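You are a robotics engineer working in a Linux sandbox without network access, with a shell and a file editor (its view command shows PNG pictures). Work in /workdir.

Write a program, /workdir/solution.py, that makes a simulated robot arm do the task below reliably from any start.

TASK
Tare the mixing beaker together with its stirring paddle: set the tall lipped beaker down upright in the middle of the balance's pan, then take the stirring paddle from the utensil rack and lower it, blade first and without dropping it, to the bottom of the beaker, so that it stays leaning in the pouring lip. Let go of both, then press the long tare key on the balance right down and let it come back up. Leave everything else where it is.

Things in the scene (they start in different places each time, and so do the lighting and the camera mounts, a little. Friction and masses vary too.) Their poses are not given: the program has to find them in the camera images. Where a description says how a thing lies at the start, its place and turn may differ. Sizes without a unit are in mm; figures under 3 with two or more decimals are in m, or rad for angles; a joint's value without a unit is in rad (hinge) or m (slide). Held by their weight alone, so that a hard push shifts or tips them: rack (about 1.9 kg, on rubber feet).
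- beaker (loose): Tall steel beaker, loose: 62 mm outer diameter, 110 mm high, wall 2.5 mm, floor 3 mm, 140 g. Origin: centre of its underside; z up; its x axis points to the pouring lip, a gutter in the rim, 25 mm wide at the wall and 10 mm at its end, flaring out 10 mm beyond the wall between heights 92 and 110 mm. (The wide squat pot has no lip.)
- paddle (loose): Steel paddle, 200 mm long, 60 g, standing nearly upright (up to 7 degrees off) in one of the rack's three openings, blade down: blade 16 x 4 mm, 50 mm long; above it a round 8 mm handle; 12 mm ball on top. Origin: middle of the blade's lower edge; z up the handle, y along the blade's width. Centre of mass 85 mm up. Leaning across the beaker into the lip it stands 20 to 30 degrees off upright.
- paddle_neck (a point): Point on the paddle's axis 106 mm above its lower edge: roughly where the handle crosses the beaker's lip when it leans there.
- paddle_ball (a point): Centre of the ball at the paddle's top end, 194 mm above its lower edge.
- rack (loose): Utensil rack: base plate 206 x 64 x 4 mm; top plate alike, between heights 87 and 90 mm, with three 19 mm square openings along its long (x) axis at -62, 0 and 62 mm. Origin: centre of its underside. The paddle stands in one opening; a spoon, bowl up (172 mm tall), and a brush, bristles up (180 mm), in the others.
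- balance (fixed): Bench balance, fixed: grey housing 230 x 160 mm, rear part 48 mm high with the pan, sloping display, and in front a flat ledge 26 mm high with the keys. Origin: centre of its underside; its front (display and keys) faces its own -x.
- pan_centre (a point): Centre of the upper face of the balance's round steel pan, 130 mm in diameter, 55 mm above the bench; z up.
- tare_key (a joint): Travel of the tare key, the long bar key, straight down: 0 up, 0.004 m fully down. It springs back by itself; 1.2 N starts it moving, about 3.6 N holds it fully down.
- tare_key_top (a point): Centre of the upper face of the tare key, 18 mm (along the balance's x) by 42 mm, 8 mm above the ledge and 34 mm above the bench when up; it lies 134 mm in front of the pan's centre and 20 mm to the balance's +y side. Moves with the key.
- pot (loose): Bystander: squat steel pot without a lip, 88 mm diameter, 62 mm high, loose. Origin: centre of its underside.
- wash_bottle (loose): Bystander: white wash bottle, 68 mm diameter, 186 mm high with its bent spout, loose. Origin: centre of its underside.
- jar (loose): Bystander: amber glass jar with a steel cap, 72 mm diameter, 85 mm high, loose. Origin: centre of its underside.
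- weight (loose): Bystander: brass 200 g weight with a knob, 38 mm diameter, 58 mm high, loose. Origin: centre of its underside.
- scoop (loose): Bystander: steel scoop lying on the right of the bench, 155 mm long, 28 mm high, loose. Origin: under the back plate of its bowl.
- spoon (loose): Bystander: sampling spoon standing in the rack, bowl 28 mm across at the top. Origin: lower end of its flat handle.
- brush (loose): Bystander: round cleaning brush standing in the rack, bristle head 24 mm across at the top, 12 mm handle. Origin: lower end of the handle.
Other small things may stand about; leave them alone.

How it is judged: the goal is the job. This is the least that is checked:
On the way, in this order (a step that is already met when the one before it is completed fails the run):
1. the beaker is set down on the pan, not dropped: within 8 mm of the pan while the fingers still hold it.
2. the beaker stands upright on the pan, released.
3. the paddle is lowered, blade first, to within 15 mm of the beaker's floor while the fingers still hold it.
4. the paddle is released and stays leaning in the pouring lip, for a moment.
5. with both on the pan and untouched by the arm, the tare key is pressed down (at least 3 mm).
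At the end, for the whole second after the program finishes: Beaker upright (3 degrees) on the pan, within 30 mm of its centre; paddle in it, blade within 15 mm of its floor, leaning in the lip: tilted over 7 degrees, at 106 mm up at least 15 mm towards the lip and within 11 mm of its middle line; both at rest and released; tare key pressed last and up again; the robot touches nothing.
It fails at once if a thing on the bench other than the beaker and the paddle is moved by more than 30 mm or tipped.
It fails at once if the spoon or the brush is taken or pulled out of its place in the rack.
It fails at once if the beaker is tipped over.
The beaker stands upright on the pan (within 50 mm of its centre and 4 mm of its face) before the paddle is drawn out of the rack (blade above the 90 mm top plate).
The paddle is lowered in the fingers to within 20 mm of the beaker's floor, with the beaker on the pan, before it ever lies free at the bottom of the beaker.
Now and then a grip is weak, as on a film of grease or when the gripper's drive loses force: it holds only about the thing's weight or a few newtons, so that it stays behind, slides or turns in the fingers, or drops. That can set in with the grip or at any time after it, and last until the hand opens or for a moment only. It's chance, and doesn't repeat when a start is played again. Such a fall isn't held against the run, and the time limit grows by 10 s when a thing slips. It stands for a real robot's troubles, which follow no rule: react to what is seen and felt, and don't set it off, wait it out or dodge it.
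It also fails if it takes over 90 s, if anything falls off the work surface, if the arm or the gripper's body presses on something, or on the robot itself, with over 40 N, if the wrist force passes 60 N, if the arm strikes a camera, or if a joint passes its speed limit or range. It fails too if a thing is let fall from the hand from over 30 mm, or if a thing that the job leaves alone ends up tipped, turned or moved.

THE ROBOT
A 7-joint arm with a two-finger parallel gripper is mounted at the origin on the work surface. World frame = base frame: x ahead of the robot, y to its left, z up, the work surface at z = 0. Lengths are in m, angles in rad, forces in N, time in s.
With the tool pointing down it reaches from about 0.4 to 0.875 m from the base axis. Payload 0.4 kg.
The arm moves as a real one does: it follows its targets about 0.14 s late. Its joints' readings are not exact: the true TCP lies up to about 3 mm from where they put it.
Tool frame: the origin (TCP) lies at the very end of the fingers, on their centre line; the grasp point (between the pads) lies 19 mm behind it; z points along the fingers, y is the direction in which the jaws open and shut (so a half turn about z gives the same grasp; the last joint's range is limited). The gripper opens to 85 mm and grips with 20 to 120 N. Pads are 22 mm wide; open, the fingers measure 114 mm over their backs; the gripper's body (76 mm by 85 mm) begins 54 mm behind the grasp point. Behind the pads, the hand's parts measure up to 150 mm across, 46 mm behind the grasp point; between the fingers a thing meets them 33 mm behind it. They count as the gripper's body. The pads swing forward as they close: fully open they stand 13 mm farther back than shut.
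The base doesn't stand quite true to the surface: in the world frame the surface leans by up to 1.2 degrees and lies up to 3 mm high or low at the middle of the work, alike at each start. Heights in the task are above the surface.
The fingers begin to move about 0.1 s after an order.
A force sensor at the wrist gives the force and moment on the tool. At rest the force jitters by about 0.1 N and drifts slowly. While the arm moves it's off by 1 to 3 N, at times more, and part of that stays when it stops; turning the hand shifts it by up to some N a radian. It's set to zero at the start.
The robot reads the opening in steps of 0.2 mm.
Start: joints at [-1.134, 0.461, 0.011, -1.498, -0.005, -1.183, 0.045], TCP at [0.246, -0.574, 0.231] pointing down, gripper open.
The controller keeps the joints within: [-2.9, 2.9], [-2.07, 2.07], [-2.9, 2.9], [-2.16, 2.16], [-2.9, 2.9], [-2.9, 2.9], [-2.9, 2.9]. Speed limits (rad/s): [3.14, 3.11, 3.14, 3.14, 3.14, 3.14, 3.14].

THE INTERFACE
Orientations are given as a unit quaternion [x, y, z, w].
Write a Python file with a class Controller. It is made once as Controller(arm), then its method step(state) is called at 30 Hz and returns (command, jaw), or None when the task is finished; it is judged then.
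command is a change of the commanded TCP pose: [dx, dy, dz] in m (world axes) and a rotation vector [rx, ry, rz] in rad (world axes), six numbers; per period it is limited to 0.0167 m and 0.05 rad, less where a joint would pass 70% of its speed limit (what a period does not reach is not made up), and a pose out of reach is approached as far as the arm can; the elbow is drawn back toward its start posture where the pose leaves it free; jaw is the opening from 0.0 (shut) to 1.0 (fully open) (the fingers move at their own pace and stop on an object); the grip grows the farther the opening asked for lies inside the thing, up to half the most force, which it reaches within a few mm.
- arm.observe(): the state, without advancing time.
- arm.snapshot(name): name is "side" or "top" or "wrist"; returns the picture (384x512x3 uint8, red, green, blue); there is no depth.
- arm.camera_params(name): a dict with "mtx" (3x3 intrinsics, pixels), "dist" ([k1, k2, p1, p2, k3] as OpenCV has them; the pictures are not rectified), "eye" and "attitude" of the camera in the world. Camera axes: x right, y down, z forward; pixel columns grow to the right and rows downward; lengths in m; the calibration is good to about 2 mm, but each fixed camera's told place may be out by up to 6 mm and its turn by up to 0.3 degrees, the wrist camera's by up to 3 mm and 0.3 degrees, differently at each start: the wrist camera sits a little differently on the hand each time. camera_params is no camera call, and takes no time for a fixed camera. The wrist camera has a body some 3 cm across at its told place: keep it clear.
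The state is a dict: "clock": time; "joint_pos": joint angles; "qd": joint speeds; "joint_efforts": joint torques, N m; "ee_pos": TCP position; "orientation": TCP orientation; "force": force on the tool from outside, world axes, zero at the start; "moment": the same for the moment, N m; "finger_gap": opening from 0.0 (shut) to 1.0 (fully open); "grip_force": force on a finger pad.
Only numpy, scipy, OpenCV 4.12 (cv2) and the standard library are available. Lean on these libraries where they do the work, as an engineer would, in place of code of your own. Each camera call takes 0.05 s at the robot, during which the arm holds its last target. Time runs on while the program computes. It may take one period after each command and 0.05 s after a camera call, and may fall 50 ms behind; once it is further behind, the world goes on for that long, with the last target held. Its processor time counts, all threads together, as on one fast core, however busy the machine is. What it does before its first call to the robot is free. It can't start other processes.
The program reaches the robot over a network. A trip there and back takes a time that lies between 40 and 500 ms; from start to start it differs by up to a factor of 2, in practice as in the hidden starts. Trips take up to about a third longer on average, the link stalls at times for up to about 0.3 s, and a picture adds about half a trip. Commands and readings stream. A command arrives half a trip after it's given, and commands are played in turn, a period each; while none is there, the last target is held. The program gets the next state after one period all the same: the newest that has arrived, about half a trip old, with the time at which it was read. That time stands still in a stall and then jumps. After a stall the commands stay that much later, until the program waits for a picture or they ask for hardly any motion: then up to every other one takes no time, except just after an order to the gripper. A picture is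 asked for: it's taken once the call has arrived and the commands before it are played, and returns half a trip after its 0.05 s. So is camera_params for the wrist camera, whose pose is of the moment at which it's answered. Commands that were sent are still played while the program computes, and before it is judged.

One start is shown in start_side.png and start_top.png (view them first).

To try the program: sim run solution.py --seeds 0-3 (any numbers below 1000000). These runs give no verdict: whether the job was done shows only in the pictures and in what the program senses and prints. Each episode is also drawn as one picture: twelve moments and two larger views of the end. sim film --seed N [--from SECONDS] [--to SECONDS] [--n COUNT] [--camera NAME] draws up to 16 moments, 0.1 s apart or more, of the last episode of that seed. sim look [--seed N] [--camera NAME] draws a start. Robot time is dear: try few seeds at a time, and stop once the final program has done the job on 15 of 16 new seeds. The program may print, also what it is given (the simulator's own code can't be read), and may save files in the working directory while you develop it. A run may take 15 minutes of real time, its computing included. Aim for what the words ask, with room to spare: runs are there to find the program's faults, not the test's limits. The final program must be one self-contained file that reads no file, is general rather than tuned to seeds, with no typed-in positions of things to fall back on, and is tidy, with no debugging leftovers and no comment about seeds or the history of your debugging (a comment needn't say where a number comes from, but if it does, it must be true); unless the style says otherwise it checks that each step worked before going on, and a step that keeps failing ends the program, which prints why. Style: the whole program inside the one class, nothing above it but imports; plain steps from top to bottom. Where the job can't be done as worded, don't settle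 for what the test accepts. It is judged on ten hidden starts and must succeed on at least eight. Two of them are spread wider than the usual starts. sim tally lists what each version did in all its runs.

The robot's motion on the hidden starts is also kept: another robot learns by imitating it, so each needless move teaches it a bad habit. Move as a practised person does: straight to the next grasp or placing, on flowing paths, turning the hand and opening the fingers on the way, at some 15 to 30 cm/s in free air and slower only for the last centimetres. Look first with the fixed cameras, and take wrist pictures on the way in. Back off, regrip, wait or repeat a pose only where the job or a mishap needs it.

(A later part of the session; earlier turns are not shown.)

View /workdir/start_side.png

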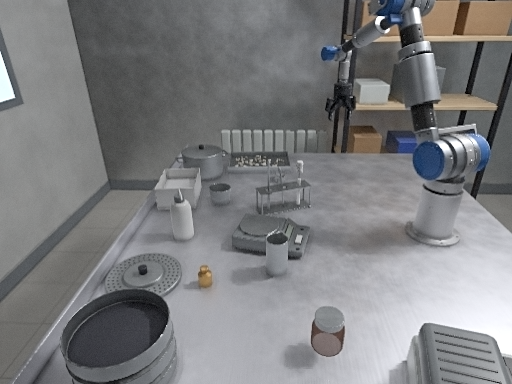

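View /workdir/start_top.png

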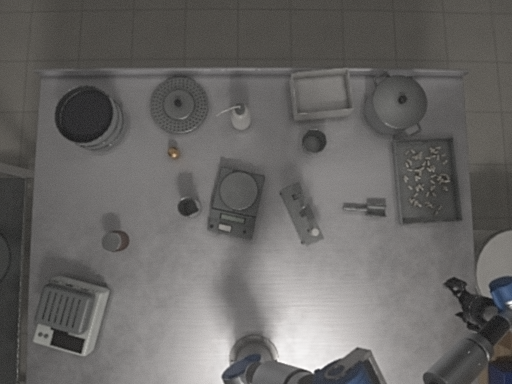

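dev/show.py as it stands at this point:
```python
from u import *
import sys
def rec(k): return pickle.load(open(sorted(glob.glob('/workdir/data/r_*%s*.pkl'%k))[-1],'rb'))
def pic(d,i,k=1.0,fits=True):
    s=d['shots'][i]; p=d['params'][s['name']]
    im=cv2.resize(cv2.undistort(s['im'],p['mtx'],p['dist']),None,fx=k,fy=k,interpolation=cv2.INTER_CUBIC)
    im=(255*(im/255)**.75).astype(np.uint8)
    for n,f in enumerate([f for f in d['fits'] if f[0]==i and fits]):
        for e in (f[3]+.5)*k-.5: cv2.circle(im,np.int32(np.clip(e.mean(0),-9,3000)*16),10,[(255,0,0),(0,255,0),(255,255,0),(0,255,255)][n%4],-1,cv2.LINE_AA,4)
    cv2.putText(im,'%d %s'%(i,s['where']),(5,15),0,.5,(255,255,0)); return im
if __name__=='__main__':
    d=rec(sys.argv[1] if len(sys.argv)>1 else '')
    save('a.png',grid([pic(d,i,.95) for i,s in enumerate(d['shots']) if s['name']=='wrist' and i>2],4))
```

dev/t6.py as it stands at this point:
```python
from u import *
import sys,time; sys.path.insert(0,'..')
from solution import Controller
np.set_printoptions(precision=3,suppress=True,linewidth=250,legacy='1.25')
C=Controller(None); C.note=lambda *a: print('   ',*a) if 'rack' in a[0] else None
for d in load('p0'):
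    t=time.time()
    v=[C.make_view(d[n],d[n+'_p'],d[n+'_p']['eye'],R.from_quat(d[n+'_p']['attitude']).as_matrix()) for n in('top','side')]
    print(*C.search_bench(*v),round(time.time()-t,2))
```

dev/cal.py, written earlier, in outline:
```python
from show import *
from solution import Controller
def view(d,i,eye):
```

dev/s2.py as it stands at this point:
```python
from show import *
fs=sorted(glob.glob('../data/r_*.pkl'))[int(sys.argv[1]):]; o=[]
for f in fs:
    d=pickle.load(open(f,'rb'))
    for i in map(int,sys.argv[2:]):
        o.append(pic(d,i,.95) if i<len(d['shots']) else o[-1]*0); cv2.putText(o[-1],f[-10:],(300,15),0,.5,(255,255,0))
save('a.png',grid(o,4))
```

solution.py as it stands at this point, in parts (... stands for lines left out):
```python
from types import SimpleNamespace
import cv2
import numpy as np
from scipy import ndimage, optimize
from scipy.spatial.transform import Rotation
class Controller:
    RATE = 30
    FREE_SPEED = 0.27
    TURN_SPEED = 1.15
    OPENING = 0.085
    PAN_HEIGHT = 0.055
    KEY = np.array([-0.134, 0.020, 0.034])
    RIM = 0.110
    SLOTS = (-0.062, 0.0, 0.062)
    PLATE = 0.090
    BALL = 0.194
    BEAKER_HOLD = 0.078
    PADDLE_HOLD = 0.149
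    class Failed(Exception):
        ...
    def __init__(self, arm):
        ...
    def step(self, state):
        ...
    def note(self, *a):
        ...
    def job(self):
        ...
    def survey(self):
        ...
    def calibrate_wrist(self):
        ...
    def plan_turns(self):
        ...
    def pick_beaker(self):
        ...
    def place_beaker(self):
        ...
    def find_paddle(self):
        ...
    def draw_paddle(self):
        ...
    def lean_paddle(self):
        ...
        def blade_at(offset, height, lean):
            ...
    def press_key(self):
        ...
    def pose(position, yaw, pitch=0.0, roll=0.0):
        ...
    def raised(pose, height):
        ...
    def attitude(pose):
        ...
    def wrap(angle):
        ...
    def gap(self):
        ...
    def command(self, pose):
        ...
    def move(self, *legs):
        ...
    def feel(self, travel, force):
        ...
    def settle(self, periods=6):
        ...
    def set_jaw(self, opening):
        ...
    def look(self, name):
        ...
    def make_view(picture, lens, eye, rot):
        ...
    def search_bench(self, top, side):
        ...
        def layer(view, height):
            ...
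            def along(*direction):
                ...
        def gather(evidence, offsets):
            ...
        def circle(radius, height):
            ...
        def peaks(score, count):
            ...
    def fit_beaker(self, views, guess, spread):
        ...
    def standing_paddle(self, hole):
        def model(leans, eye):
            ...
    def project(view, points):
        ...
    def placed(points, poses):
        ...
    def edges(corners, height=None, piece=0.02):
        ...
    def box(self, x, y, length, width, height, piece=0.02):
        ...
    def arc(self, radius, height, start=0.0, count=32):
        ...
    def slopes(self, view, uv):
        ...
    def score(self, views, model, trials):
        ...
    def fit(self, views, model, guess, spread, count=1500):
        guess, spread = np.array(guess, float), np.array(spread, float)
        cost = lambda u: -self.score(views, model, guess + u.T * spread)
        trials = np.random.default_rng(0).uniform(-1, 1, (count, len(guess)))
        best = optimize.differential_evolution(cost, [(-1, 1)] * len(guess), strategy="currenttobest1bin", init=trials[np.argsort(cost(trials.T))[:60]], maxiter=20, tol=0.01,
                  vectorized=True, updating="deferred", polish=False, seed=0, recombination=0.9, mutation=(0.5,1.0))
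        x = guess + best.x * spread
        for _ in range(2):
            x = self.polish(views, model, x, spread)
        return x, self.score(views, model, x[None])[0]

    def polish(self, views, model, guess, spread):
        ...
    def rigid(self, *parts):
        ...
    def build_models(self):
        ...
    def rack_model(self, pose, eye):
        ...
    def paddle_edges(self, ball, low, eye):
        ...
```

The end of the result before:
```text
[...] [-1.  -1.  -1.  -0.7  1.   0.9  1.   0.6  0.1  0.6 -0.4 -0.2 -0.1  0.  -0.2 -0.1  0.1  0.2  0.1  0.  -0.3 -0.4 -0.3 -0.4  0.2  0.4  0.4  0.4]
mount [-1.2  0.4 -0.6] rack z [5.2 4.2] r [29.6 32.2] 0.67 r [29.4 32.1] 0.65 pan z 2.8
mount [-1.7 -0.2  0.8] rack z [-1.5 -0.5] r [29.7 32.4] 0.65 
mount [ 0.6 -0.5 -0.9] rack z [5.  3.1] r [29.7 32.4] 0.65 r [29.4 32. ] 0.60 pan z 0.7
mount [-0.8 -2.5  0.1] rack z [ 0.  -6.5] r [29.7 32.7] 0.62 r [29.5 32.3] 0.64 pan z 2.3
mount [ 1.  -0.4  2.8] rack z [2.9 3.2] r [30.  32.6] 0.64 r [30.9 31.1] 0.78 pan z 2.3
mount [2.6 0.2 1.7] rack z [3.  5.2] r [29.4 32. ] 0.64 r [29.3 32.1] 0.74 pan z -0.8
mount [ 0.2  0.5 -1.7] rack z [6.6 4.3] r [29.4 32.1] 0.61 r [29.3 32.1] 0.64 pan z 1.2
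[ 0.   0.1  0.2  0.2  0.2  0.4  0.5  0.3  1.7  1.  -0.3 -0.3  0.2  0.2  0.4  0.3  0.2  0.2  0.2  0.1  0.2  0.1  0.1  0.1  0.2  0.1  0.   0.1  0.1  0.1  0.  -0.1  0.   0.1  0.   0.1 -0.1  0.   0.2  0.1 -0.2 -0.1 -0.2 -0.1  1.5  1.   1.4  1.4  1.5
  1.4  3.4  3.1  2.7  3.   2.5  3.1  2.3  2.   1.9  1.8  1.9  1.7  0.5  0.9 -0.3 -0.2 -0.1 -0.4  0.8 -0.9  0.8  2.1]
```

```bash
cd /workdir; cp solution.py dev/v1.py; cat > solution.py <<'E'
from types import SimpleNamespace

import cv2
import numpy as np
from scipy import ndimage, optimize
from scipy.spatial.transform import Rotation


class Controller:
    """Tares the beaker together with its stirring paddle.

    The steps are generators that yield one command per period. A thing's pose is
    (x, y, z, yaw). A hand pose is (x, y, z, yaw, pitch, roll), with the fingers pointing
    down at zero pitch and roll; a positive pitch leans the hand towards its camera.
    Things are found by fitting models of their edges to the pictures.
    """

    RATE = 30
    FREE_SPEED = 0.27
    TURN_SPEED = 1.15
    OPENING = 0.085
    TRIES = 4

    BENCH = 0.0034  # height of the work surface as the arm reads it, measured by touch
    PAN = 0.055
    KEY = (-0.134, 0.020, 0.034)  # from the point of the bench under the pan's centre
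    RIM = 0.110
    FLOOR = 0.003
    SLOTS = (-0.062, 0.0, 0.062)
    RACK_BASE = 0.004
    PLATE = 0.090
    SHOULDER_LIFT = 0.033  # lift that brings the blade's shoulders up to the top plate
    BALL = 0.194

    BEAKER_HOLD = 0.080  # TCP above the beaker's underside
    PADDLE_HOLD = 0.147  # TCP above the blade's edge: pads on the handle, ball just behind them

    class Mishap(Exception):
        """A step did not work."""

    def __init__(self, arm):
        cv2.setNumThreads(1)
        self.arm = arm
        self.jaw = 1.0
        self.least_gap = -1.0  # a smaller gap means that the held thing is lost
        self.way_out = []  # legs that the next move begins with
        self.paddle_in_beaker = False
        self.build_models()
        self.commands = self.job()

    def step(self, state):
        self.state = state
        try:
            return next(self.commands), self.jaw
        except StopIteration:
            print("Done: beaker and paddle are on the pan and the tare key was pressed.")
        except self.Mishap as mishap:
            print(f"Giving up: {mishap}.")
        return None

    # ------------------------------------------------------------------ the job

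    def job(self):
        self.survey()
        self.calibrate_wrist()
        yield from self.with_retries(self.pick_beaker, self.place_beaker)
        yield from self.with_retries(self.pick_paddle, self.lean_paddle)
        yield from self.with_retries(self.press_key)

    def with_retries(self, *steps):
        """Run the steps in turn; after a mishap, let go, back off and start them again."""
        for tries_left in reversed(range(self.TRIES)):
            try:
                for step in steps:
                    yield from step()
                return
            except self.Mishap as mishap:
                if not tries_left:
                    raise
                print(f"Trying again: {mishap}.")
                if self.least_gap > 0:
                    yield from self.release(self.jaw * self.OPENING + 0.04)
                    self.way_out = [(self.backed_off(self.target, 0.06), 0.15)]

    def survey(self):
        """Find the balance, the beaker and the rack roughly, with the fixed cameras."""
        top, side = self.look("top"), self.look("side")
        plan = self.plan_grid(top, side)
        self.balance = self.search_balance(plan, top, side)
        self.beaker, *self.other_beakers = self.search_beakers(plan, top, side)
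        self.racks = self.search_racks(plan, top, side)
        self.rack = self.racks[0]

    def calibrate_wrist(self):
        """Correct the wrist camera's told place by where it sees the open pads."""
        self.lens = self.arm.camera_params("wrist")
        state = self.arm.observe()
        hand = Rotation.from_quat(state["orientation"])
        self.target = np.r_[state["ee_pos"], (hand * Rotation.from_euler("x", np.pi)).as_euler("ZYX")]
        self.mount_eye = hand.inv().apply(self.lens["eye"] - state["ee_pos"])
        self.mount_rot = (hand.inv() * Rotation.from_quat(self.lens["attitude"])).as_matrix()
        view = self.make_view(self.arm.snapshot("wrist"), self.lens, self.mount_eye, self.mount_rot)
        shift, score = self.fit([view], self.pad_model, np.zeros(4), [0.005, 0.005, 0.005, 0])
        if score > 0.45:
            self.mount_eye -= shift[:3]

    def plan_turns(self):
        """Hand yaws for picking up and setting down the beaker, with the least turning.

        The pads stay clear of the lip, and the lip ends up pointing slantwise to the
        balance's front, where the leaning paddle leaves the way to the key free.
        """
        bearing = np.arctan2(self.beaker[1], self.beaker[0])
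        plans = []
        for skew in np.radians([-24, -12, 0, 12, 24]):
            for pick in self.beaker[3] + skew + np.pi * np.arange(-3, 4):
                for lean in self.balance[3] + np.radians([-75, -60, 45, 60, 75]):
                    place = self.wrap(lean + np.pi + pick - self.beaker[3])
                    if abs(pick - bearing) < 2.5 and abs(place) < 2.3:
                        turning = (0.6 * abs(pick - self.target[3]) + abs(place - pick)
                                   + abs(self.rack[3] - place) + abs(lean - self.rack[3]))
                        plans.append((turning + 1.5 * abs(skew) + abs(np.sin(place - self.balance[3])), pick, place))
        return min(plans)[1:]

    def pick_beaker(self):
        self.jaw = 1.0
        hover = self.pose(self.beaker[:3] + [0, 0, 0.20], self.plan_turns()[0])
        yield from self.move(*self.overhead(hover), hover)
        view = yield from self.steady_look()
        self.locate_beaker(view)
        yaw, self.place_yaw = self.plan_turns()
        self.lip_in_hand = self.beaker[3] - yaw
        grasp = self.pose(self.beaker[:3] + [0, 0, self.BEAKER_HOLD], yaw)
        yield from self.move(self.raised(grasp, 0.05), (grasp, 0.12))
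        yield from self.grip("beaker", 0.062, 0.045)

    def locate_beaker(self, view):
        """Look where the beaker is expected, then more widely, on the bench and on the pan."""
        for reach, height in ((0.018, self.beaker[2]), (0.07, self.BENCH), (0.07, self.BENCH + self.PAN)):
            pose, score = self.fit_beaker([view], np.r_[self.beaker[:2], height], reach)
            if score > 0.42:
                self.beaker = pose
                return
        if self.other_beakers:
            self.beaker = self.other_beakers.pop(0)
        raise self.Mishap("no upright beaker is to be seen under the hand")

    def place_beaker(self):
        hold = [0, 0, self.PAN + self.BEAKER_HOLD]
        hover = self.raised(self.pose(self.balance[:3] + hold, self.place_yaw), 0.03)
        try:
            yield from self.move((self.raised(self.target, hover[2] - self.target[2] + 0.004), 0.18), hover)
            view = yield from self.steady_look()

            # One picture shows the pan, and how the beaker sits in the fingers.
            balance, score = self.fit([view], self.balance_model, self.balance, [0.016, 0.016, 0, 0.02])
            if score > 0.25:
                self.balance = balance
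            lip = self.place_yaw + self.lip_in_hand
            nominal = np.r_[self.state["ee_pos"] - [0, 0, self.BEAKER_HOLD], lip]
            held, score = self.fit([view], self.beaker_model, nominal - [0, 0, 0.014, 0], [0.005, 0.005, 0.018, 0], 3000)
            shift = (held - nominal)[:3] if score > 0.27 else np.array([0, 0, -0.025])

            down = self.pose(self.balance[:3] + hold - shift * [1, 1, 0], self.place_yaw)
            sag = np.clip(-shift[2], 0, 0.025)
            yield from self.move((self.raised(down, sag + 0.005), 0.09))
            yield from self.feel([0, 0, -1], sag + 0.011, 2.2)
        except self.Mishap:
            self.beaker = np.r_[self.state["ee_pos"][:2], self.BENCH, self.target[3] + self.lip_in_hand]
            raise
        yield from self.release(0.082)
        self.way_out = [(self.raised(self.target, 0.06), 0.2)]

        self.beaker = np.r_[self.balance[:3] + [0, 0, self.PAN], lip]
        self.beaker, score = self.fit([self.look("wrist")], self.beaker_model, self.beaker, [0.01, 0.01, 0.003, 0])
        self.beaker[2] = self.BENCH + self.PAN
        if score < 0.25:
            raise self.Mishap("the beaker does not stand in the middle of the pan")

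    def pick_paddle(self):
        if self.paddle_in_beaker:
            yield from self.take_paddle_from_beaker()
        else:
            slot, lean = yield from self.find_paddle()
            yield from self.grip_paddle_in_rack(slot, lean)
            yield from self.draw_paddle(slot)

    def find_paddle(self):
        """Glance at the rack from the side, on the way in; returns the paddle's slot and lean."""
        _, across = self.axes(self.rack[3])
        roll = -0.44 * np.sign(across @ (self.balance - self.rack)[:3])
        glance = self.pose(self.rack[:3] + [0, 0, 0.14], self.rack[3], roll=roll)
        glance[:3] -= self.attitude(glance).apply([0.011, 0.011, 0.154])
        via = 0.8 * self.target + 0.2 * glance
        via[2] = max(via[2], 0.26)
        yield from self.move(via, glance)
        view = yield from self.steady_look()

        nearby = [rack for rack in self.racks if np.linalg.norm((rack - self.rack)[:2]) < 0.08]
        rack, score = max((self.fit_rack(view, rack, 0.016, 0.08) for rack in nearby), key=lambda found: found[1])
        if score < 0.3:
            self.racks = self.racks[len(nearby):] + nearby if len(nearby) < len(self.racks) else self.racks
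            self.rack = self.racks[0]
            raise self.Mishap("the rack is not to be seen under the hand")
        self.rack = rack

        found = []
        for slot in self.SLOTS:
            lean, score = self.fit([view], self.standing_paddle(slot), np.zeros(3), [0.024, 0.024, 0.006], 2500)
            found.append((score, slot, lean))
        score, slot, lean = max(found, key=lambda item: item[0])
        if score < 0.35:
            raise self.Mishap("the paddle is not to be seen in the rack")
        return slot, lean

    def grip_paddle_in_rack(self, slot, lean):
        """The jaws shut across the rack, clear of the neighbours, and centre the handle in its opening."""
        ball_along, ball_across, plate_along = lean
        rise = self.RACK_BASE + self.BALL - self.PLATE
        ball = self.placed([slot + ball_along, 0, self.PLATE + rise], self.rack)
        self.jaw = min(1.0, (0.04 + 2 * abs(ball_across)) / self.OPENING)
        yield from self.grip_handle(ball, self.rack[3], np.arctan2(ball_along - plate_along, rise))

    def grip_handle(self, ball, yaw, pitch):
        at_ball = self.pose(ball, yaw, pitch)
        grasp = self.backed_off(at_ball, self.PADDLE_HOLD - self.BALL)
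        yield from self.move(self.backed_off(at_ball, 0.03), (grasp, 0.11))
        yield from self.grip("paddle", 0.008, 0.0)

    def draw_paddle(self, slot):
        """Lift the blade through its opening, which leaves it little more than a millimetre."""
        rack, score = self.fit_rack(self.look("wrist"), self.rack, 0.004, 0.02)
        rack = rack if score > 0.18 else self.rack
        standing = self.pose(self.placed([slot, 0, self.RACK_BASE + self.PADDLE_HOLD], rack), self.rack[3])
        for tries_left in reversed(range(3)):
            below = self.raised(standing, self.SHOULDER_LIFT - 0.014)
            yield from self.move((below, 0.07), (self.raised(below, 0.009), 0.05))
            if (yield from self.feel([0, 0, 1], 0.011, 2.5)) is None:
                clear = self.raised(standing, self.PLATE + 0.015)
                self.way_out = [(clear, 0.13), self.raised(standing, 0.20)]
                return
            yield from self.move((below, 0.05))
            if tries_left:
                print("The blade caught under the plate: feeling for the middle of the opening.")
                yield from self.centre_in_opening()
                standing[:2] = self.target[:2]
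        yield from self.move((self.raised(standing, 0.001), 0.04))
        raise self.Mishap("the blade keeps catching under the rack's top plate")

    def centre_in_opening(self):
        for axis in self.axes(self.rack[3]):
            walls = []
            for direction in (axis, -axis):
                yield from self.feel(direction, 0.018, 1.3)
                walls.append(self.target.copy())
            yield from self.move(((walls[0] + walls[1]) / 2, 0.04))

    def take_paddle_from_beaker(self):
        """Take hold again of a paddle that is in the beaker but not in the lip."""
        above = self.pose(self.beaker[:3] + [0, 0, 0.27], self.wrap(self.beaker[3] + np.pi))
        self.jaw = 0.06 / self.OPENING
        yield from self.move(above)
        view = yield from self.steady_look()
        lean, score = self.fit([view], self.leaning_paddle, [self.beaker[3], 0.42, 0], [np.pi, 0.12, 0.008], 8000)
        if score < 0.35:
            raise self.Mishap("the paddle is not to be seen in the beaker")
        foot, axis = (vectors[0] for vectors in self.leaning_axis(lean[None]))
        yaw, pitch = min((self.wrap(lean[0]), lean[1]), (self.wrap(lean[0] + np.pi), -lean[1]),
                         key=lambda hand: abs(hand[0] - above[3] / 2))
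        yield from self.grip_handle(foot + self.BALL * axis, yaw, pitch)
        self.way_out = [(self.blade_at(yaw, 0, 0.03, 0), 0.08), (self.blade_at(yaw, 0, 0.08, 0), 0.15)]

    def blade_at(self, yaw, forward, height, tilt):
        """Hand pose that has the blade's edge so far from the middle of the beaker's floor."""
        edge = self.beaker[:3] + forward * self.axes(yaw)[0] + [0, 0, self.FLOOR + height]
        return self.backed_off(self.pose(edge, yaw, -tilt), self.PADDLE_HOLD)

    def lean_paddle(self):
        yaw = self.wrap(self.beaker[3] + np.pi)
        hover = self.blade_at(yaw, 0, self.RIM + 0.025, 0)
        yield from self.move(self.raised(hover, 0.015), (hover, 0.15))
        self.paddle_in_beaker = True
        view = yield from self.steady_look()
        beaker, score = self.fit([view], self.beaker_model, self.beaker, [0.006, 0.006, 0, 0.25])
        if score > 0.35:
            self.beaker = beaker
        balance, score = self.fit([view], self.balance_model, self.balance, [0.012, 0.012, 0, 0.05])
        if score > 0.35:
            self.balance = balance

        # The blade goes down to the far side while the handle swings into the lip.
        yaw = self.wrap(self.beaker[3] + np.pi)
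        sag = 0.035 if self.gap() > 0.009 else 0.0  # the ball has slid in between the pads
        yield from self.move((self.blade_at(yaw, 0, sag + 0.085, 0.05), 0.14),
                             (self.blade_at(yaw, 0.016, sag + 0.007, 0.36), 0.11))
        yield from self.feel([0, 0, -1], sag + 0.011, 1.8)
        yield from self.release(0.045)

        yield from self.move((self.backed_off(self.target, 0.078), 0.16))
        view = yield from self.steady_look()
        lean, score = self.fit([view], self.leaning_paddle, [self.beaker[3], 0.42, 0], [0.6, 0.12, 0.008], 2500)
        foot, axis = (vectors[0] for vectors in self.leaning_axis(lean[None]))
        off_lip = (foot + 0.106 * axis - self.beaker[:3]) @ self.axes(self.beaker[3])[1]
        if score < 0.35 or abs(off_lip) > 0.008:
            raise self.Mishap("the paddle does not lean in the lip")

    def press_key(self):
        key = self.pose(self.placed(self.KEY, self.balance), self.target[3])
        self.jaw = 0.0
        over = [self.raised(key, 0.22)] if self.target[2] > key[2] + 0.15 else []
        yield from self.move(*over, self.raised(key, 0.035), (self.raised(key, 0.004), 0.1))
        travel = yield from self.feel([0, 0, -1], 0.012, 6.0)
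        yield from self.move((self.raised(key, 0.008), 0.06), (self.raised(key, 0.06), 0.15))
        if travel is None or travel < 0.0025:
            view = yield from self.steady_look()
            self.balance, _ = self.fit([view], self.balance_model, self.balance, [0.012, 0.012, 0, 0.05])
            raise self.Mishap("the tare key was not felt going down to its stop")
        yield from self.settle()

    # ------------------------------------------------------------------- motion

    @staticmethod
    def pose(position, yaw, pitch=0.0, roll=0.0):
        return np.r_[position, yaw, pitch, roll]

    @staticmethod
    def raised(pose, height):
        return pose + [0, 0, height, 0, 0, 0]

    @staticmethod
    def attitude(pose):
        return Rotation.from_euler("ZYX", pose[3:] + [0, 0, np.pi])

    def backed_off(self, pose, distance):
        """The pose drawn back along the fingers."""
        return np.r_[pose[:3] - self.attitude(pose).apply([0, 0, distance]), pose[3:]]

    @staticmethod
    def axes(yaw):
        return np.array([[np.cos(yaw), np.sin(yaw), 0], [-np.sin(yaw), np.cos(yaw), 0]])

    @staticmethod
    def wrap(angle):
        return (angle + np.pi) % (2 * np.pi) - np.pi

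    def gap(self):
        return self.state["finger_gap"] * self.OPENING

    def overhead(self, goal):
        """Via poses for a long way: an arc above the utensils and around the robot's base."""
        if np.linalg.norm((goal - self.target)[:2]) < 0.35:
            return []
        vias = [self.target + share * (goal - self.target) for share in (0.25, 0.5, 0.8)]
        for via in vias:
            via[:2] *= max(1.0, 0.45 / np.linalg.norm(via[:2]))
            via[2] = max(via[2], 0.25)
        return vias

    def command(self, pose):
        if self.gap() < self.least_gap:
            raise self.Mishap(f"the {self.held} slipped out of the fingers")
        turn = self.attitude(pose) * self.attitude(self.target).inv()
        change = np.r_[pose[:3] - self.target[:3], turn.as_rotvec()]
        self.target = pose
        return change

    def move(self, *legs):
        """Flow through the legs, each a pose or (pose, speed), rounding the corners."""
        poses, times = [self.target], [0.0]
        legs, self.way_out = [*self.way_out, *legs], []
        for leg in legs:
            pose, speed = leg if isinstance(leg, tuple) else (leg, self.FREE_SPEED)
            shift, turn = np.linalg.norm((pose - poses[-1]).reshape(2, 3), axis=1)
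            times.append(times[-1] + max(shift / speed, turn / self.TURN_SPEED))
            poses.append(pose)
        ticks = np.arange(-4, times[-1] * self.RATE + 6) / self.RATE
        path = np.column_stack([np.interp(ticks, times, column) for column in np.transpose(poses)])
        for pose in ndimage.gaussian_filter1d(path, 2.4, axis=0, mode="nearest", radius=5):
            yield self.command(pose)

    def feel(self, direction, distance, limit):
        """Creep on until something resists with the limit force.

        Returns how far it gave way before that, or None if nothing resisted. The target
        never runs far ahead of the hand, which bounds the force however late the readings come.
        """
        step = np.r_[direction, 0, 0, 0]
        end = self.target @ step + distance
        rest, touch, arrived = self.state["force"] @ direction, None, False
        for _ in range(8 * self.RATE):
            reached, push = self.state["ee_pos"] @ direction, rest - self.state["force"] @ direction
            lead = self.target @ step - reached
            arrived = arrived or lead < 0.003
            if push > (limit if arrived else limit + 3.0):
                yield self.command(self.target - (lead + 0.0005) * step)
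                return 0.0 if touch is None else reached - touch
            if reached > end:
                break
            if push < 0.6 or not arrived:
                rest, touch = rest - 0.12 * push, None
            elif touch is None:
                touch = reached
            speed = 0.012 if touch is None else 0.007
            yield self.command(self.target + np.clip(0.0035 - lead, 0, speed / self.RATE) * step)
        return None

    def wait_until(self, condition, seconds):
        for _ in range(int(seconds * self.RATE)):
            yield self.command(self.target)
            if condition():
                return

    def settle(self):
        yield from self.wait_until(lambda: np.linalg.norm(self.state["ee_pos"] - self.target[:3]) < 0.003
                                   and np.abs(self.state["qd"]).max() < 0.06, 1.0)

    def grip(self, name, width, opening):
        self.jaw = opening / self.OPENING
        yield from self.wait_until(lambda: self.state["grip_force"] > 15 and self.gap() < width + 0.004
                                   or self.gap() < opening + 0.001, 1.5)
        self.held, self.least_gap = name, width - 0.005
        if not self.least_gap < self.gap() < width + 0.005:
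            raise self.Mishap(f"the fingers did not shut on the {name}")

    def release(self, opening):
        self.least_gap = -1.0
        self.jaw = min(1.0, opening / self.OPENING)
        yield from self.wait_until(lambda: self.gap() > self.jaw * self.OPENING - 0.012, 1.5)

    # ------------------------------------------------------------------ cameras

    def steady_look(self):
        yield from self.settle()
        return self.look("wrist")

    def look(self, name):
        picture = self.arm.snapshot(name)
        if name != "wrist":
            lens = self.arm.camera_params(name)
            return self.make_view(picture, lens, lens["eye"], Rotation.from_quat(lens["attitude"]).as_matrix())
        self.state = self.arm.observe()
        hand = Rotation.from_quat(self.state["orientation"]).as_matrix()
        return self.make_view(picture, self.lens, self.state["ee_pos"] + hand @ self.mount_eye, hand @ self.mount_rot)

    @staticmethod
    def make_view(picture, lens, eye, rot):
        """A rectified picture's grey-level slopes, and the camera that took it."""
        grey = cv2.undistort(picture.astype(np.float32).mean(axis=2), lens["mtx"], lens["dist"])
        down, right = np.gradient(cv2.GaussianBlur(grey, (0, 0), 0.7))
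        return SimpleNamespace(slope=np.dstack([right, down]), eye=eye, projection=rot @ lens["mtx"].T)

    @staticmethod
    def project(view, points):
        uvw = (points.reshape(-1, 3) - view.eye) @ view.projection
        return (uvw[:, :2] / uvw[:, 2:]).astype(np.float32).reshape(*points.shape[:-1], 2)

    # -------------------------------------------------------------- edge models
    # A model maps trial parameters and the eye to short edges in the world, and their signs:
    # 1 where the left side is the brighter, -1 where it is the darker, 0 where either may be.

    @staticmethod
    def placed(points, poses):
        """A thing's points in the world, for one pose or for each of several."""
        poses = np.asarray(poses)
        turn = Rotation.from_rotvec(poses[..., 3:] * [0, 0, -1]).as_matrix()
        moved = np.reshape(points, (-1, 3)) @ turn + poses[..., None, :3]
        return moved.reshape(poses.shape[:-1] + np.shape(points))

    @staticmethod
    def edges(corners, height=None, piece=0.02):
        corners = np.array(corners, float)
        if height is not None:
            corners = np.c_[corners, np.full(len(corners), height)]
        runs = [np.linspace(a, b, int(np.linalg.norm(b - a) / piece) + 2) for a, b in zip(corners, corners[1:])]
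        return np.concatenate([np.stack([run[:-1], run[1:]], axis=1) for run in runs])

    def box(self, x, y, length, width, height, piece):
        corners = np.array([[1, 1], [-1, 1], [-1, -1], [1, -1], [1, 1]]) * [length / 2, width / 2]
        return self.edges(corners + [x, y], height, piece)

    def arc(self, radius, height, count, left_out=0.0):
        angles = np.linspace(left_out, 2 * np.pi - left_out, count + 1)
        return self.edges(radius * np.c_[np.cos(angles), np.sin(angles)], height)

    def rigid(self, *parts):
        edges = np.concatenate([part for part, _ in parts])
        signs = np.concatenate([np.full(len(part), sign) for part, sign in parts])
        return lambda poses, eye: (self.placed(edges, poses), signs)

    def build_models(self):
        rear = [(-0.07, -0.0785), (0.073, -0.0785), (0.073, 0.0785), (-0.07, 0.0785)]
        ledge = [(-0.12, 0.08), (-0.155, 0.08), (-0.155, -0.08), (-0.12, -0.08)]
        self.balance_model = self.rigid(
            (self.arc(0.065, self.PAN, 32), 0), (self.box(*self.KEY[:2], 0.018, 0.042, self.KEY[2], 0.011), 1),
            (self.edges(rear, 0.046, 0.03), 0), (self.edges(ledge, 0.024, 0.03), 0))

        inner, outer = 0.0295, 0.0322  # the rolled rim
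        lip = np.array([(0.0264, -0.0131), (0.0325, -0.0077), (0.0385, -0.003),
                        (0.0385, 0.003), (0.0325, 0.0077), (0.0264, 0.0131)])
        self.rim_model = self.rigid((self.arc(inner, self.RIM, 24), -1), (self.arc(outer, self.RIM, 24), 0))
        self.beaker_model = self.rigid(
            (self.arc(inner, self.RIM, 20, 0.46), -1), (self.edges(lip, self.RIM, 0.005), -1),
            (self.arc(outer, self.RIM, 20, 0.46), 0), (self.edges(lip * outer / inner, self.RIM), 0))

        pad = [([(0.0104, 0.0436, -0.042), (0.0104, 0.0436, -0.017)], 0.008),  # in the tool frame, open
               ([(0.009, 0.047, -0.015), (0.009, 0.0435, -0.015)], 0.002),
               ([(0.006, 0.0425, -0.015), (-0.007, 0.0425, -0.015)], 0.004),
               ([(-0.0105, 0.0425, -0.018), (-0.0105, 0.0425, -0.030)], 0.004)]
        self.pad_model = self.rigid(*[(self.edges(np.multiply(line, [1, side, 1]), None, piece), -side)
                                      for line, piece in pad for side in (1, -1)])

    def rack_model(self, pose, eye):
        """The top plate and its openings, and the lower edges on the sides that face the eye."""
        openings = [self.box(slot, 0, 0.019, 0.019, self.PLATE, 0.01)[:, ::-1] for slot in self.SLOTS]
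        top = np.concatenate([self.box(0, 0, 0.206, 0.064, self.PLATE, 0.022), *openings])
        start, end = self.placed(top, pose).swapaxes(0, 1)
        facing = np.sum(self.unit(np.cross(end - start, [0, 0, 1])) * self.unit(eye - start), axis=1) > 0.25
        outside = np.abs(top[:, :, 1]).max(axis=1) > 0.01
        return self.rigid((top, 0), (top[facing] - [0, 0, 0.003], 0), (top[facing & outside] - [0, 0, 0.089], 0))

    @staticmethod
    def unit(vectors):
        return vectors / np.linalg.norm(vectors, axis=-1, keepdims=True)

    def paddle_outline(self, ball, low, eye):
        """The silhouette of the ball, and of the handle from there down to the low point."""
        sight = self.unit(ball - eye)
        side = self.unit(np.cross(ball - low, sight))
        ball, low, side, up = (vectors[:, None] for vectors in (ball, low, side, np.cross(sight, side)))
        around = np.linspace(-0.8, np.pi + 0.8, 10)[:, None]
        handle = low + np.linspace(0, 0.88, 6)[:, None] * (ball - low)
        runs = [handle + 0.004 * side, ball + 0.006 * (np.cos(around) * side + np.sin(around) * up),
                handle[:, ::-1] - 0.004 * side]
        return np.concatenate([np.stack([run[:, :-1], run[:, 1:]], axis=2) for run in runs], axis=1), 0

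    def standing_paddle(self, slot):
        """Parameters: the ball's offsets along and across the rack, the handle's along it at the plate."""
        def model(leans, eye):
            level = np.ones(len(leans))
            ball = np.c_[slot + leans[:, 0], leans[:, 1], (self.RACK_BASE + self.BALL) * level]
            low = np.c_[slot + leans[:, 2], np.clip(0.5 * leans[:, 1], -0.0055, 0.0055), self.PLATE * level]
            return self.paddle_outline(self.placed(ball, self.rack), self.placed(low, self.rack), eye)
        return model

    def leaning_axis(self, leans):
        """Foot and direction of a paddle in the beaker, from (bearing, tilt, sideways offset of the foot)."""
        bearing, tilt, offset = leans.T[:, :, None]
        towards = np.c_[np.cos(bearing), np.sin(bearing), 0 * bearing]
        foot = self.beaker[:3] + [0, 0, self.FLOOR] - 0.02 * towards + offset * np.cross([0, 0, 1], towards)
        return foot, np.sin(tilt) * towards + np.cos(tilt) * [0, 0, 1]

    def leaning_paddle(self, leans, eye):
        foot, axis = self.leaning_axis(leans)
        return self.paddle_outline(foot + self.BALL * axis, foot + 0.06 * axis, eye)

    # ------------------------------------------------------------------ fitting

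    @staticmethod
    def slopes(view, uv):
        """Mean grey-level slope across (rising to the left) and along each edge in the picture."""
        start, run = uv[..., 0, :], uv[..., 1, :] - uv[..., 0, :]
        slope = sum(cv2.remap(view.slope, start + share * run, None, cv2.INTER_LINEAR) for share in (0.17, 0.5, 0.83))
        length = 3 * np.hypot(run[..., 0], run[..., 1]) + 1e-3
        return ((slope[..., 0] * run[..., 1] - slope[..., 1] * run[..., 0]) / length,
                (slope[..., 0] * run[..., 0] + slope[..., 1] * run[..., 1]) / length)

    def score(self, views, model, trials):
        """How well the pictures bear out each trial: at most 1."""
        total = 0
        for view in views:
            edges, signs = model(trials, view.eye)
            across, along = self.slopes(view, self.project(view, edges))
            contrast = across / (np.abs(across) + 2 * np.abs(along) + 3.0)
            total = total + np.where(signs == 0, np.abs(contrast), signs * contrast).mean(axis=-1)
        return total / len(views)

    def fit(self, views, model, guess, spread, count=1500):
        """The best parameters within the spread of the guess, and their score."""
        guess, spread = np.array(guess, float), np.array(spread, float)

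        def cost(shares):
            return -self.score(views, model, guess + shares.T * spread)

        trials = np.random.default_rng(0).uniform(-1, 1, (count, len(guess)))
        best = optimize.differential_evolution(
            cost, [(-1, 1)] * len(guess), init=trials[np.argsort(cost(trials.T))[:60]], strategy="currenttobest1bin",
            recombination=0.9, maxiter=20, vectorized=True, updating="deferred", polish=False, seed=0)
        found = guess + best.x * spread
        for _ in range(2):
            found = self.polish(views, model, found, spread)
        return found, self.score(views, model, found[None])[0]

    def polish(self, views, model, guess, spread):
        """One robust least-squares step that draws each edge onto the steepest slope beside it."""
        shifts = np.linspace(-2, 2, 21, dtype=np.float32)
        rows, misses = [np.eye(len(guess))], [np.zeros(len(guess))]
        for view in views:
            edges, signs = model(np.vstack([guess, guess + 0.01 * np.diag(spread)]), view.eye)
            uv = self.project(view, edges)
            normal = self.unit(uv[0, :, 1] - uv[0, :, 0] + 1e-6)[:, ::-1] * np.float32([1, -1])
            across, _ = self.slopes(view, uv[0] + shifts[:, None, None, None] * normal[:, None])
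            across = ndimage.gaussian_filter1d(np.where(signs == 0, np.abs(across), signs * across), 1.5, axis=0)
            peak, miss = across.max(axis=0).clip(0), shifts[across.argmax(axis=0)]
            weight = peak / (peak + 3.0) * (np.abs(miss) < 2)
            rows.append(((uv[1:] - uv[0]).mean(axis=2) * normal).sum(axis=2).T / 0.01 * weight[:, None])
            misses.append(miss * weight)
        rows, misses = np.vstack(rows), np.concatenate(misses)
        step = optimize.least_squares(lambda shares: rows @ shares - misses, np.zeros(len(guess)),
                                      lambda shares: rows.copy(), loss="soft_l1", f_scale=0.3, max_nfev=8)
        return guess + step.x * spread

    def best_yaw(self, views, model, position):
        trials = np.array([np.r_[position, yaw] for yaw in np.arange(-np.pi, np.pi, 0.04)])
        return trials[self.score(views, model, trials).argmax()]

    def fit_beaker(self, views, position, reach):
        rim, _ = self.fit(views, self.rim_model, np.r_[position, 0], [reach, reach, 0, 0], int(300 + 1.5e6 * reach ** 2))
        guess = self.best_yaw(views, self.beaker_model, rim[:3])
        return self.fit(views, self.beaker_model, guess, [0.002, 0.002, 0, 0.15], 100)

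    def fit_rack(self, view, guess, reach, turn):
        return self.fit([view], self.rack_model(guess, view.eye), guess, [reach, reach, 0, turn], int(1.6e5 * reach))

    # ------------------------------------------------- search of the whole bench

    def plan_grid(self, top, side):
        """A grid over the reachable bench. Adds to both views their grain: the lines' doubled direction."""
        for view, noise in ((top, 1.2), (side, 3.5)):
            right, down = view.slope[..., 0], view.slope[..., 1]
            tensor = np.dstack([down ** 2 - right ** 2, -2 * right * down, right ** 2 + down ** 2])
            tensor = cv2.GaussianBlur(tensor, (0, 0), 0.8)
            grain = tensor[..., :2] / (tensor[..., 2:] + noise)
            view.grain = grain - cv2.blur(grain, (15, 15))
        cell, margin = 0.004, 30
        x, y = np.meshgrid(np.arange(0.16, 0.98, cell), np.arange(-0.68, 0.68, cell), indexing="ij")
        points = np.dstack([x, y, np.full_like(x, self.BENCH)])
        return SimpleNamespace(cell=cell, margin=margin, points=points, centres=points[margin:-margin, margin:-margin])

    def layer(self, plan, view, height):
        """A function that maps, over the grid at this height, the evidence for a line in a given direction."""
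        def as_complex(pairs):
            return np.ascontiguousarray(pairs).view(np.complex64)[..., 0]

        points = plan.points + [0, 0, height]
        uv = self.project(view, points)
        grain = as_complex(cv2.remap(view.grain, uv, None, cv2.INTER_LINEAR))
        steps = [as_complex(self.project(view, points + 0.01 * axis) - uv) for axis in np.eye(3)]

        def evidence(direction):
            run = sum(step * float(share) for step, share in zip(steps, direction) if share) ** 2
            return (grain * run.conj()).real / (np.abs(run) + 1e-9)
        return evidence

    @staticmethod
    def gather(plan, evidence, offsets):
        """For each centre, the mean evidence at these offsets from it."""
        rows, columns = plan.centres.shape[:2]
        cells = np.round(np.array(offsets)[:, :2] / plan.cell).astype(int) + plan.margin
        return sum(evidence[i:i + rows, j:j + columns] for i, j in cells) / len(cells)

    @staticmethod
    def peaks(plan, score, count):
        """The best cells within the arm's reach, best first."""
        radius = np.linalg.norm(plan.centres[..., :2], axis=2)
        cells = np.argwhere((score == ndimage.maximum_filter(score, 9)) & (radius > 0.36) & (radius < 0.83))
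        return [tuple(cell) for cell in cells[np.argsort(-score[tuple(cells.T)])[:count]]]

    def search_circles(self, plan, top, side, radius, height, count):
        layers = [(self.layer(plan, top, height), 1.0), (self.layer(plan, side, height), 0.5)]
        score = sum(weight * self.gather(plan, evidence(tangent), [radius * outward])
                    for outward, tangent in map(self.axes, np.arange(24) * np.pi / 12) for evidence, weight in layers)
        return [plan.centres[cell] for cell in self.peaks(plan, score, count)]

    def search_balance(self, plan, top, side):
        found = [self.fit([top], self.balance_model, self.best_yaw([top, side], self.balance_model, centre),
                          [0.008, 0.008, 0, 0.08], 500)
                 for centre in self.search_circles(plan, top, side, 0.065, self.PAN, 2)]
        balance, score = max(found, key=lambda item: item[1])
        if score < 0.35:
            raise self.Mishap("the balance is not to be seen on the bench")
        return balance

    def search_beakers(self, plan, top, side):
        """Likely poses of the beaker, best first."""
        found = []
        for centre in self.search_circles(plan, top, side, 0.030, self.RIM, 4):
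            beaker, score = self.fit_beaker([top], centre, 0.006)
            _, side_score = self.fit([side], self.beaker_model, beaker, [0.012, 0.025, 0, 0], 300)
            found.append((beaker, score + side_score))
        return [beaker for beaker, _ in sorted(found, key=lambda item: -item[1])]

    def search_racks(self, plan, top, side):
        """Likely poses of the rack, best first, from its posts, its utensils and its plates' edges."""
        def uprights(view, heights, slack):
            evidence = np.mean([self.layer(plan, view, height)([0, 0, 1]) for height in heights], axis=0)
            return ndimage.maximum_filter(evidence, slack)

        posts = uprights(side, np.linspace(0.012, 0.075, 5), 1)
        utensils = (0.7 * ndimage.maximum_filter(posts, 3) + 0.5 * uprights(side, np.linspace(0.1, 0.16, 4), 5)
                    + 0.5 * uprights(top, (0.11, 0.15), 5))
        # Each plate in each view, with weights for its clearer long edge, its fainter one and its ends.
        plates = [(self.layer(plan, top, self.PLATE), 0.5, 0.5, 0.9), (self.layer(plan, top, 0.002), 0.7, 0, 0.2),
                  (self.layer(plan, side, self.PLATE), 0.5, 0.3, 0.4), (self.layer(plan, side, 0.002), 1.0, 0, 0.3)]
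        yaws = np.radians(np.arange(-90, 90, 4))
        scores = []
        for u, v in map(self.axes, yaws):
            score = self.gather(plan, posts, [i * u + j * v for i in (-0.098, 0.098) for j in (-0.027, 0.027)])
            score += self.gather(plan, utensils, [slot * u for slot in self.SLOTS])
            for evidence, clearer, fainter, ends in plates:
                lengthwise = evidence(u)
                sides = [self.gather(plan, lengthwise, [i * u + j * v for i in np.linspace(-0.095, 0.095, 10)])
                         for j in (-0.032, 0.032)]
                score += clearer * np.maximum(*sides) + fainter * np.minimum(*sides)
                score += ends * self.gather(plan, evidence(v),
                                            [i * u + j * v for i in (-0.103, 0.103) for j in (-0.02, 0, 0.02)])
            scores.append(score)
        score, best_yaw = np.max(scores, axis=0), yaws[np.argmax(scores, axis=0)]
        score[np.linalg.norm(plan.centres - self.placed([-0.04, 0, 0], self.balance), axis=2) < 0.12] = 0
        return [np.r_[plan.centres[cell], best_yaw[cell]] for cell in self.peaks(plan, score, 5)]
E
cd dev; cat > t6.py <<'E'
from show import *
import time; sys.path.insert(0,'..')
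from solution import Controller
np.set_printoptions(precision=3,suppress=True,linewidth=250,legacy='1.25')
class C2(Controller):
    def look(s,n): im,p=s.d[n]; return s.make_view(im,p,p['eye'],R.from_quat(p['attitude']).as_matrix())
    def fit(s,*a,**k): r=super().fit(*a,**k); s.sc.append(r[1]); return r
    def peaks(s,plan,score,count): c=super().peaks(plan,score,count); s.pk=[score[i] for i in c]; return c
C=C2(None)
if len(sys.argv)>1: L=[{n:(d['shots'][i]['im'],d['params'][n]) for i,n in enumerate(('top','side'))} for d in (pickle.load(open(f,'rb')) for f in sorted(glob.glob('../data/r_*.pkl'))[int(sys.argv[1]):])]
else: L=[{n:(d[n],d[n+'_p']) for n in('top','side')} for d in load('p0')]
for C.d in L:
    t=time.time(); C.sc=[]; C.survey(); sc=np.array(C.sc)
    print(C.balance[[0,1,3]],sc[:2].round(2),C.beaker[[0,1,3]],(sc[3::3]+sc[4::3]).round(2),C.rack[[0,1,3]],np.round(C.pk,1),[int(np.linalg.norm((r-C.rack)[:2])*1e3) for r in C.racks[1:]],round(time.time()-t,1))
E
OMP_NUM_THREADS=1 python t6.py
cat > t7.py <<'E'
from cal import *
np.set_printoptions(precision=2,suppress=True,linewidth=250,legacy='1.25')
B=C.BENCH; K=np.array([1e3,1e3,1e3,57.3]); fz=lambda g,z: np.r_[g[:2],z,g[3]]
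for d,eye in zip(D,pickle.load(open('eyes.pkl','rb'))):
    N={n[0]:n for n in d['notes']}; k=d is D[0]; bal,bk,rk=N['survey'][1:]
    b,s=C.fit_beaker([view(d,3,eye)],fz(bk,B)[:3],.018); print('beaker %.2f'%s,end=' ')
    v=view(d,4,eye); bal,s=C.fit([v],C.balance_model,fz(bal,B),[.016,.016,0,.02]); print('bal %.2f'%s,end=' ')
    st=d['shots'][4]['st']; gz=[s['ee_pos'][2] for s,_,_ in d['log'] if s['grip_force']>20][3]-B
    nom=np.r_[st['ee_pos']-[0,0,gz],N['placed'][1][3]*0+N['beaker3'][1][3] if 'beaker3' in N else 0]
    h,s=C.fit([v],C.beaker_model,nom-[0,0,.014,0],[.005,.005,.018,0],3000); print('held',(h-nom)[:3]*1e3,'%.2f'%s,end=' ')
    C.beaker,s=C.fit([view(d,5,eye)],C.beaker_model,np.r_[bal[:2],B+.055,nom[3]],[.01,.01,.003,0]); print('placed z %.1f %.2f'%((C.beaker[2]-B-.055)*1e3,s)); C.beaker[2]=B+.055
    v=view(d,6,eye); C.rack,s=C.fit_rack(v,fz(rk,B),.016,.08); print('   rack %.2f'%s,'wrong: ',[round(C.fit_rack(v,fz(rk,B)+o,.016,.08)[1],2) for o in ([0,.04,0,0],[.06,0,0,0],[0,-.1,0,0])],end=' ')
    r2,s=C.fit_rack(view(d,7+k,eye),C.rack,.004,.02); sl=max((n for n in d['notes'] if n[0]=='slot'),key=lambda n:n[3])[1]
    print('V2-V1',C.axes(r2[3])@(C.placed([sl,0,0],r2)-C.placed([sl,0,0],C.rack))*1e3,'%.2f'%s)
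    for sl in C.SLOTS:
        m=C.standing_paddle(sl); l,s=C.fit([v],m,np.zeros(3),[.024,.024,.006],2500)
        a,al=C.slopes(v,C.project(v,m(l[None],v.eye)[0])); c=(a/(abs(a)+2*abs(al)+3))[0]
        print('      ',l*1e3,'%.2f'%s,np.array([abs(c[:5]).mean(),abs(c[5:14]).mean(),abs(c[14:]).mean(),c[:5].mean(),c[5:14].mean(),c[14:].mean()]))
    if 'beaker3' in N:
        v=view(d,8+k,eye); b,s=C.fit([v],C.beaker_model,C.beaker,[.006,.006,0,.25]); b2,s2=C.fit([v],C.balance_model,bal,[.012,.012,0,.05])
        print('   hover',(b-C.beaker)*K,'%.2f'%s,(b2-bal)*K,'%.2f'%s2,end=' '); C.beaker=b
        l,s=C.fit([view(d,10+k,eye)],C.leaning_paddle,[b[3],.42,0],[.6,.12,.008],2500); f,a=C.leaning_axis(l[None]); print('lean',(l-[b[3],0,0])*[57.3,57.3,1e3],'%.2f'%s,'off %.1f'%((f[0]+.106*a[0]-b[:3])@C.axes(b[3])[1]*1e3))
E
OMP_NUM_THREADS=1 python t7.py
```

```text
[0.6   0.019 0.219] [0.66 0.27] [ 0.529  0.366 -1.651] [1.19 0.63 0.48 0.63] [ 0.588 -0.232  0.454] [2.4 1.9 1.9 1.8 1.7] [215, 288, 322, 48] 2.2
[ 0.575  0.005 -0.244] [0.68 0.3 ] [0.618 0.214 1.943] [1.28 0.49 0.74 0.78] [ 0.424 -0.264  0.244] [2.7 2.1 2.  2.  1.9] [196, 324, 56, 290] 2.0
[ 0.626  0.033 -0.206] [0.64 0.31] [0.564 0.3   0.227] [1.21 0.37 0.7  0.45] [ 0.568 -0.304  0.105] [2.6 2.2 2.1 2.  1.9] [103, 44, 508, 540] 2.0
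[ 0.604 -0.056  0.043] [0.64 0.25] [0.467 0.192 1.217] [1.32 0.69 0.41 0.58] [ 0.444 -0.368 -0.175] [2.1 2.  1.9 1.9 1.9] [32, 404, 85, 492] 1.9
[ 0.579 -0.037 -0.214] [0.72 0.27] [ 0.487  0.338 -2.929] [1.36 0.5  0.62 0.22] [ 0.628 -0.272  0.175] [2.7 2.4 2.1 2.  1.9] [44, 142, 311, 244] 2.1
[ 0.687  0.075 -0.105] [0.62 0.25] [ 0.561 -0.356  0.459] [1.16 0.6  0.82 0.51] [ 0.432  0.388 -0.175] [2.8 2.1 2.  2.  1.9] [78, 36, 68, 798] 2.1
[ 0.622  0.064 -0.06 ] [0.69 0.26] [ 0.496 -0.381 -0.197] [0.96 0.61 0.51 0.56] [ 0.484  0.288 -0.175] [2.9 1.9 1.8 1.8 1.8] [82, 592, 391, 855] 2.0
[ 0.577 -0.044 -0.128] [0.67 0.21] [ 0.511  0.211 -2.172] [1.17 0.74 0.68 0.47] [ 0.552 -0.26   0.454] [2.7 2.1 2.  2.  2. ] [388, 284, 206, 49] 1.9
[0.571 0.038 0.138] [0.66 0.33] [ 0.455 -0.293 -1.1  ] [1.34 0.49 0.42 0.37] [ 0.58   0.212 -0.105] [3.2 2.1 1.9 1.8 1.8] [756, 662, 97, 467] 2.1
[ 0.708 -0.007  0.133] [0.59 0.3 ] [ 0.39  -0.228 -1.612] [0.92 0.31 0.82 0.67] [0.592 0.26  0.244] [2.4 2.  1.9 1.9 1.8] [611, 91, 786, 34] 2.1
[ 0.62   0.038 -0.176] [0.59 0.23] [0.439 0.325 2.223] [1.38 0.52 0.38 0.68] [ 0.568 -0.164  0.663] [2.9 1.9 1.9 1.9 1.8] [68, 100, 62, 43] 2.0
[ 0.573 -0.1   -0.234] [0.7  0.25] [ 0.532 -0.234 -2.664] [1.12 0.6  0.26 0.56] [ 0.4    0.216 -0.244] [2.5 1.9 1.7 1.7 1.7] [76, 789, 462, 36] 2.1
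[ 0.656  0.157 -0.167] [0.7 0.3] [0.445 0.203 3.047] [1.37 0.5  0.55 0.63] [ 0.644 -0.264  0.035] [3.3 2.5 2.3 2.3 2.3] [76, 272, 91, 104] 2.1
[ 0.582  0.048 -0.119] [0.7  0.24] [0.577 0.42  1.144] [1.31 0.51 0.75 0.62] [ 0.456 -0.224 -0.314] [2.5 2.2 2.  1.8 1.8] [32, 76, 56, 203] 2.1
[ 0.597 -0.026  0.187] [0.69 0.31] [ 0.423 -0.185 -2.881] [1.17 0.44 0.52 0.7 ] [ 0.58   0.232 -0.105] [3.1 1.9 1.8 1.8 1.7] [90, 532, 91, 101] 2.0
[ 0.706  0.01  -0.231] [0.71 0.33] [ 0.586 -0.234  1.198] [1.3  0.63 0.82 0.23] [ 0.604  0.232 -0.035] [3.5 2.3 2.  2.  2. ] [48, 96, 75, 44] 2.3
beaker 0.70 bal 0.43 held [-3.95 -0.89 -1.5 ] 0.31 placed z 1.2 0.36
   rack 0.42 wrong:  [0.28, 0.28, 0.19] V2-V1 [0.83 0.81] 0.36
       [24.14 11.04  0.78] 0.24 [ 0.32  0.18  0.26  0.1  -0.13 -0.13]
       [ 0.84 -0.72 -0.09] 0.57 [ 0.41  0.69  0.53 -0.21  0.62  0.15]
       [-21.15 -21.83  -0.76] 0.37 [ 0.29  0.44  0.32  0.29  0.14 -0.32]
   hover [-1.74 -0.92  0.   -0.44] 0.56 [-0.34 -0.2   0.   -0.36] 0.67 lean [ 3.66 25.78  2.94] 0.38 off 4.6
beaker 0.59 bal 0.49 held [-0.64 -1.88 -0.62] 0.34 placed z -2.0 0.33
   rack 0.41 wrong:  [0.26, 0.27, 0.23] V2-V1 [-0.16  1.91] 0.27
       [1.44 1.14 0.44] 0.62 [0.44 0.77 0.53 0.31 0.77 0.53]
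       [-14.72  -1.07   2.26] 0.35 [ 0.25  0.45  0.26 -0.14  0.16  0.07]
       [-2.43  9.44  3.5 ] 0.37 [ 0.3   0.37  0.45 -0.23 -0.35 -0.45]
beaker 0.65 bal 0.41 held [-3.54  1.9  -0.6 ] 0.33 placed z 1.0 0.32
   rack 0.40 wrong:  [0.29, 0.28, 0.2] V2-V1 [ 0.47 -0.23] 0.28
       [-0.09 -1.27 -0.57] 0.50 [ 0.41  0.62  0.37 -0.28  0.62 -0.36]
       [18.32 23.51  0.73] 0.43 [ 0.52  0.43  0.34 -0.52 -0.08 -0.09]
       [14.86 19.65  5.27] 0.42 [0.4  0.49 0.32 0.4  0.49 0.21]
   hover [-0.76 -0.05  0.   -1.08] 0.54 [0.06 0.07 0.   0.55] 0.61 lean [-0.57 27.65 -2.3 ] 0.62 off -2.6
beaker 0.59 bal 0.37 held [ 1.13  0.8  -2.38] 0.29 placed z 0.2 0.43
   rack 0.40 wrong:  [0.25, 0.3, 0.18] V2-V1 [-0.46 -0.08] 0.26
       [-11.72   7.77  -1.88] 0.39 [ 0.26  0.45  0.42 -0.21  0.17 -0.3 ]
       [15.9  15.06  1.92] 0.25 [ 0.52  0.19  0.08 -0.52 -0.15 -0.08]
       [ 0.28 -0.4  -0.41] 0.53 [ 0.37  0.69  0.4  -0.16  0.69  0.4 ]
   hover [-1.05 -1.65  0.   -0.03] 0.58 [-0.92 -2.    0.   -0.66] 0.66 lean [ 3.6  25.08 -2.12] 0.51 off -0.5
beaker 0.67 bal 0.41 held [ 2.42  0.95 -0.34] 0.38 placed z 0.9 0.40
   rack 0.52 wrong:  [0.33, 0.38, 0.21] V2-V1 [-0.07 -1.11] 0.36
       [-10.2   -1.4    5.22] 0.31 [ 0.15  0.46  0.18 -0.07  0.46 -0.09]
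       [ 1.59 -0.7   0.87] 0.57 [0.51 0.69 0.41 0.51 0.69 0.37]
       [ 4.38 21.81  2.64] 0.38 [ 0.42  0.33  0.43 -0.28  0.33  0.43]
   hover [-1.32 -1.38  0.   -0.78] 0.64 [-0.71 -1.75  0.   -0.43] 0.72 lean [ 3.77 26.07  1.19] 0.41 off 2.9
beaker 0.61 bal 0.41 held [-2.28  2.03 -4.02] 0.34 placed z -0.5 0.45
   rack 0.48 wrong:  [0.33, 0.34, 0.21] V2-V1 [1.05 0.32] 0.28
       [ 23.83 -17.11   2.15] 0.47 [ 0.5   0.29  0.74 -0.37 -0.19 -0.74]
       [ 16.99 -24.94   1.91] 0.45 [0.47 0.4  0.54 0.47 0.34 0.54]
       [ 2.62 -0.08  1.94] 0.60 [0.59 0.59 0.62 0.26 0.42 0.62]
   hover [-0.33 -0.06  0.   -0.74] 0.65 [ 0.07  0.87  0.   -0.02] 0.67 lean [-4.32 26.5  -1.09] 0.54 off -3.1
beaker 0.52 bal 0.44 held [-3.59  2.26 -7.49] 0.29 placed z 1.1 0.43
   rack 0.46 wrong:  [0.27, 0.31, 0.23] V2-V1 [ 1.1  -0.65] 0.34
       [-0.09 -0.05 -0.65] 0.58 [0.45 0.63 0.61 0.45 0.49 0.61]
       [ 21.11 -18.21   4.32] 0.29 [ 0.15  0.3   0.4   0.15 -0.29 -0.26]
       [  4.9  -22.44  -3.94] 0.40 [ 0.39  0.32  0.55 -0.15  0.22 -0.55]
   hover [-0.85  0.55  0.   -0.31] 0.51 [-0.11  0.48  0.    0.43] 0.70 lean [ 0.33 26.78  0.49] 0.53 off 0.6
```

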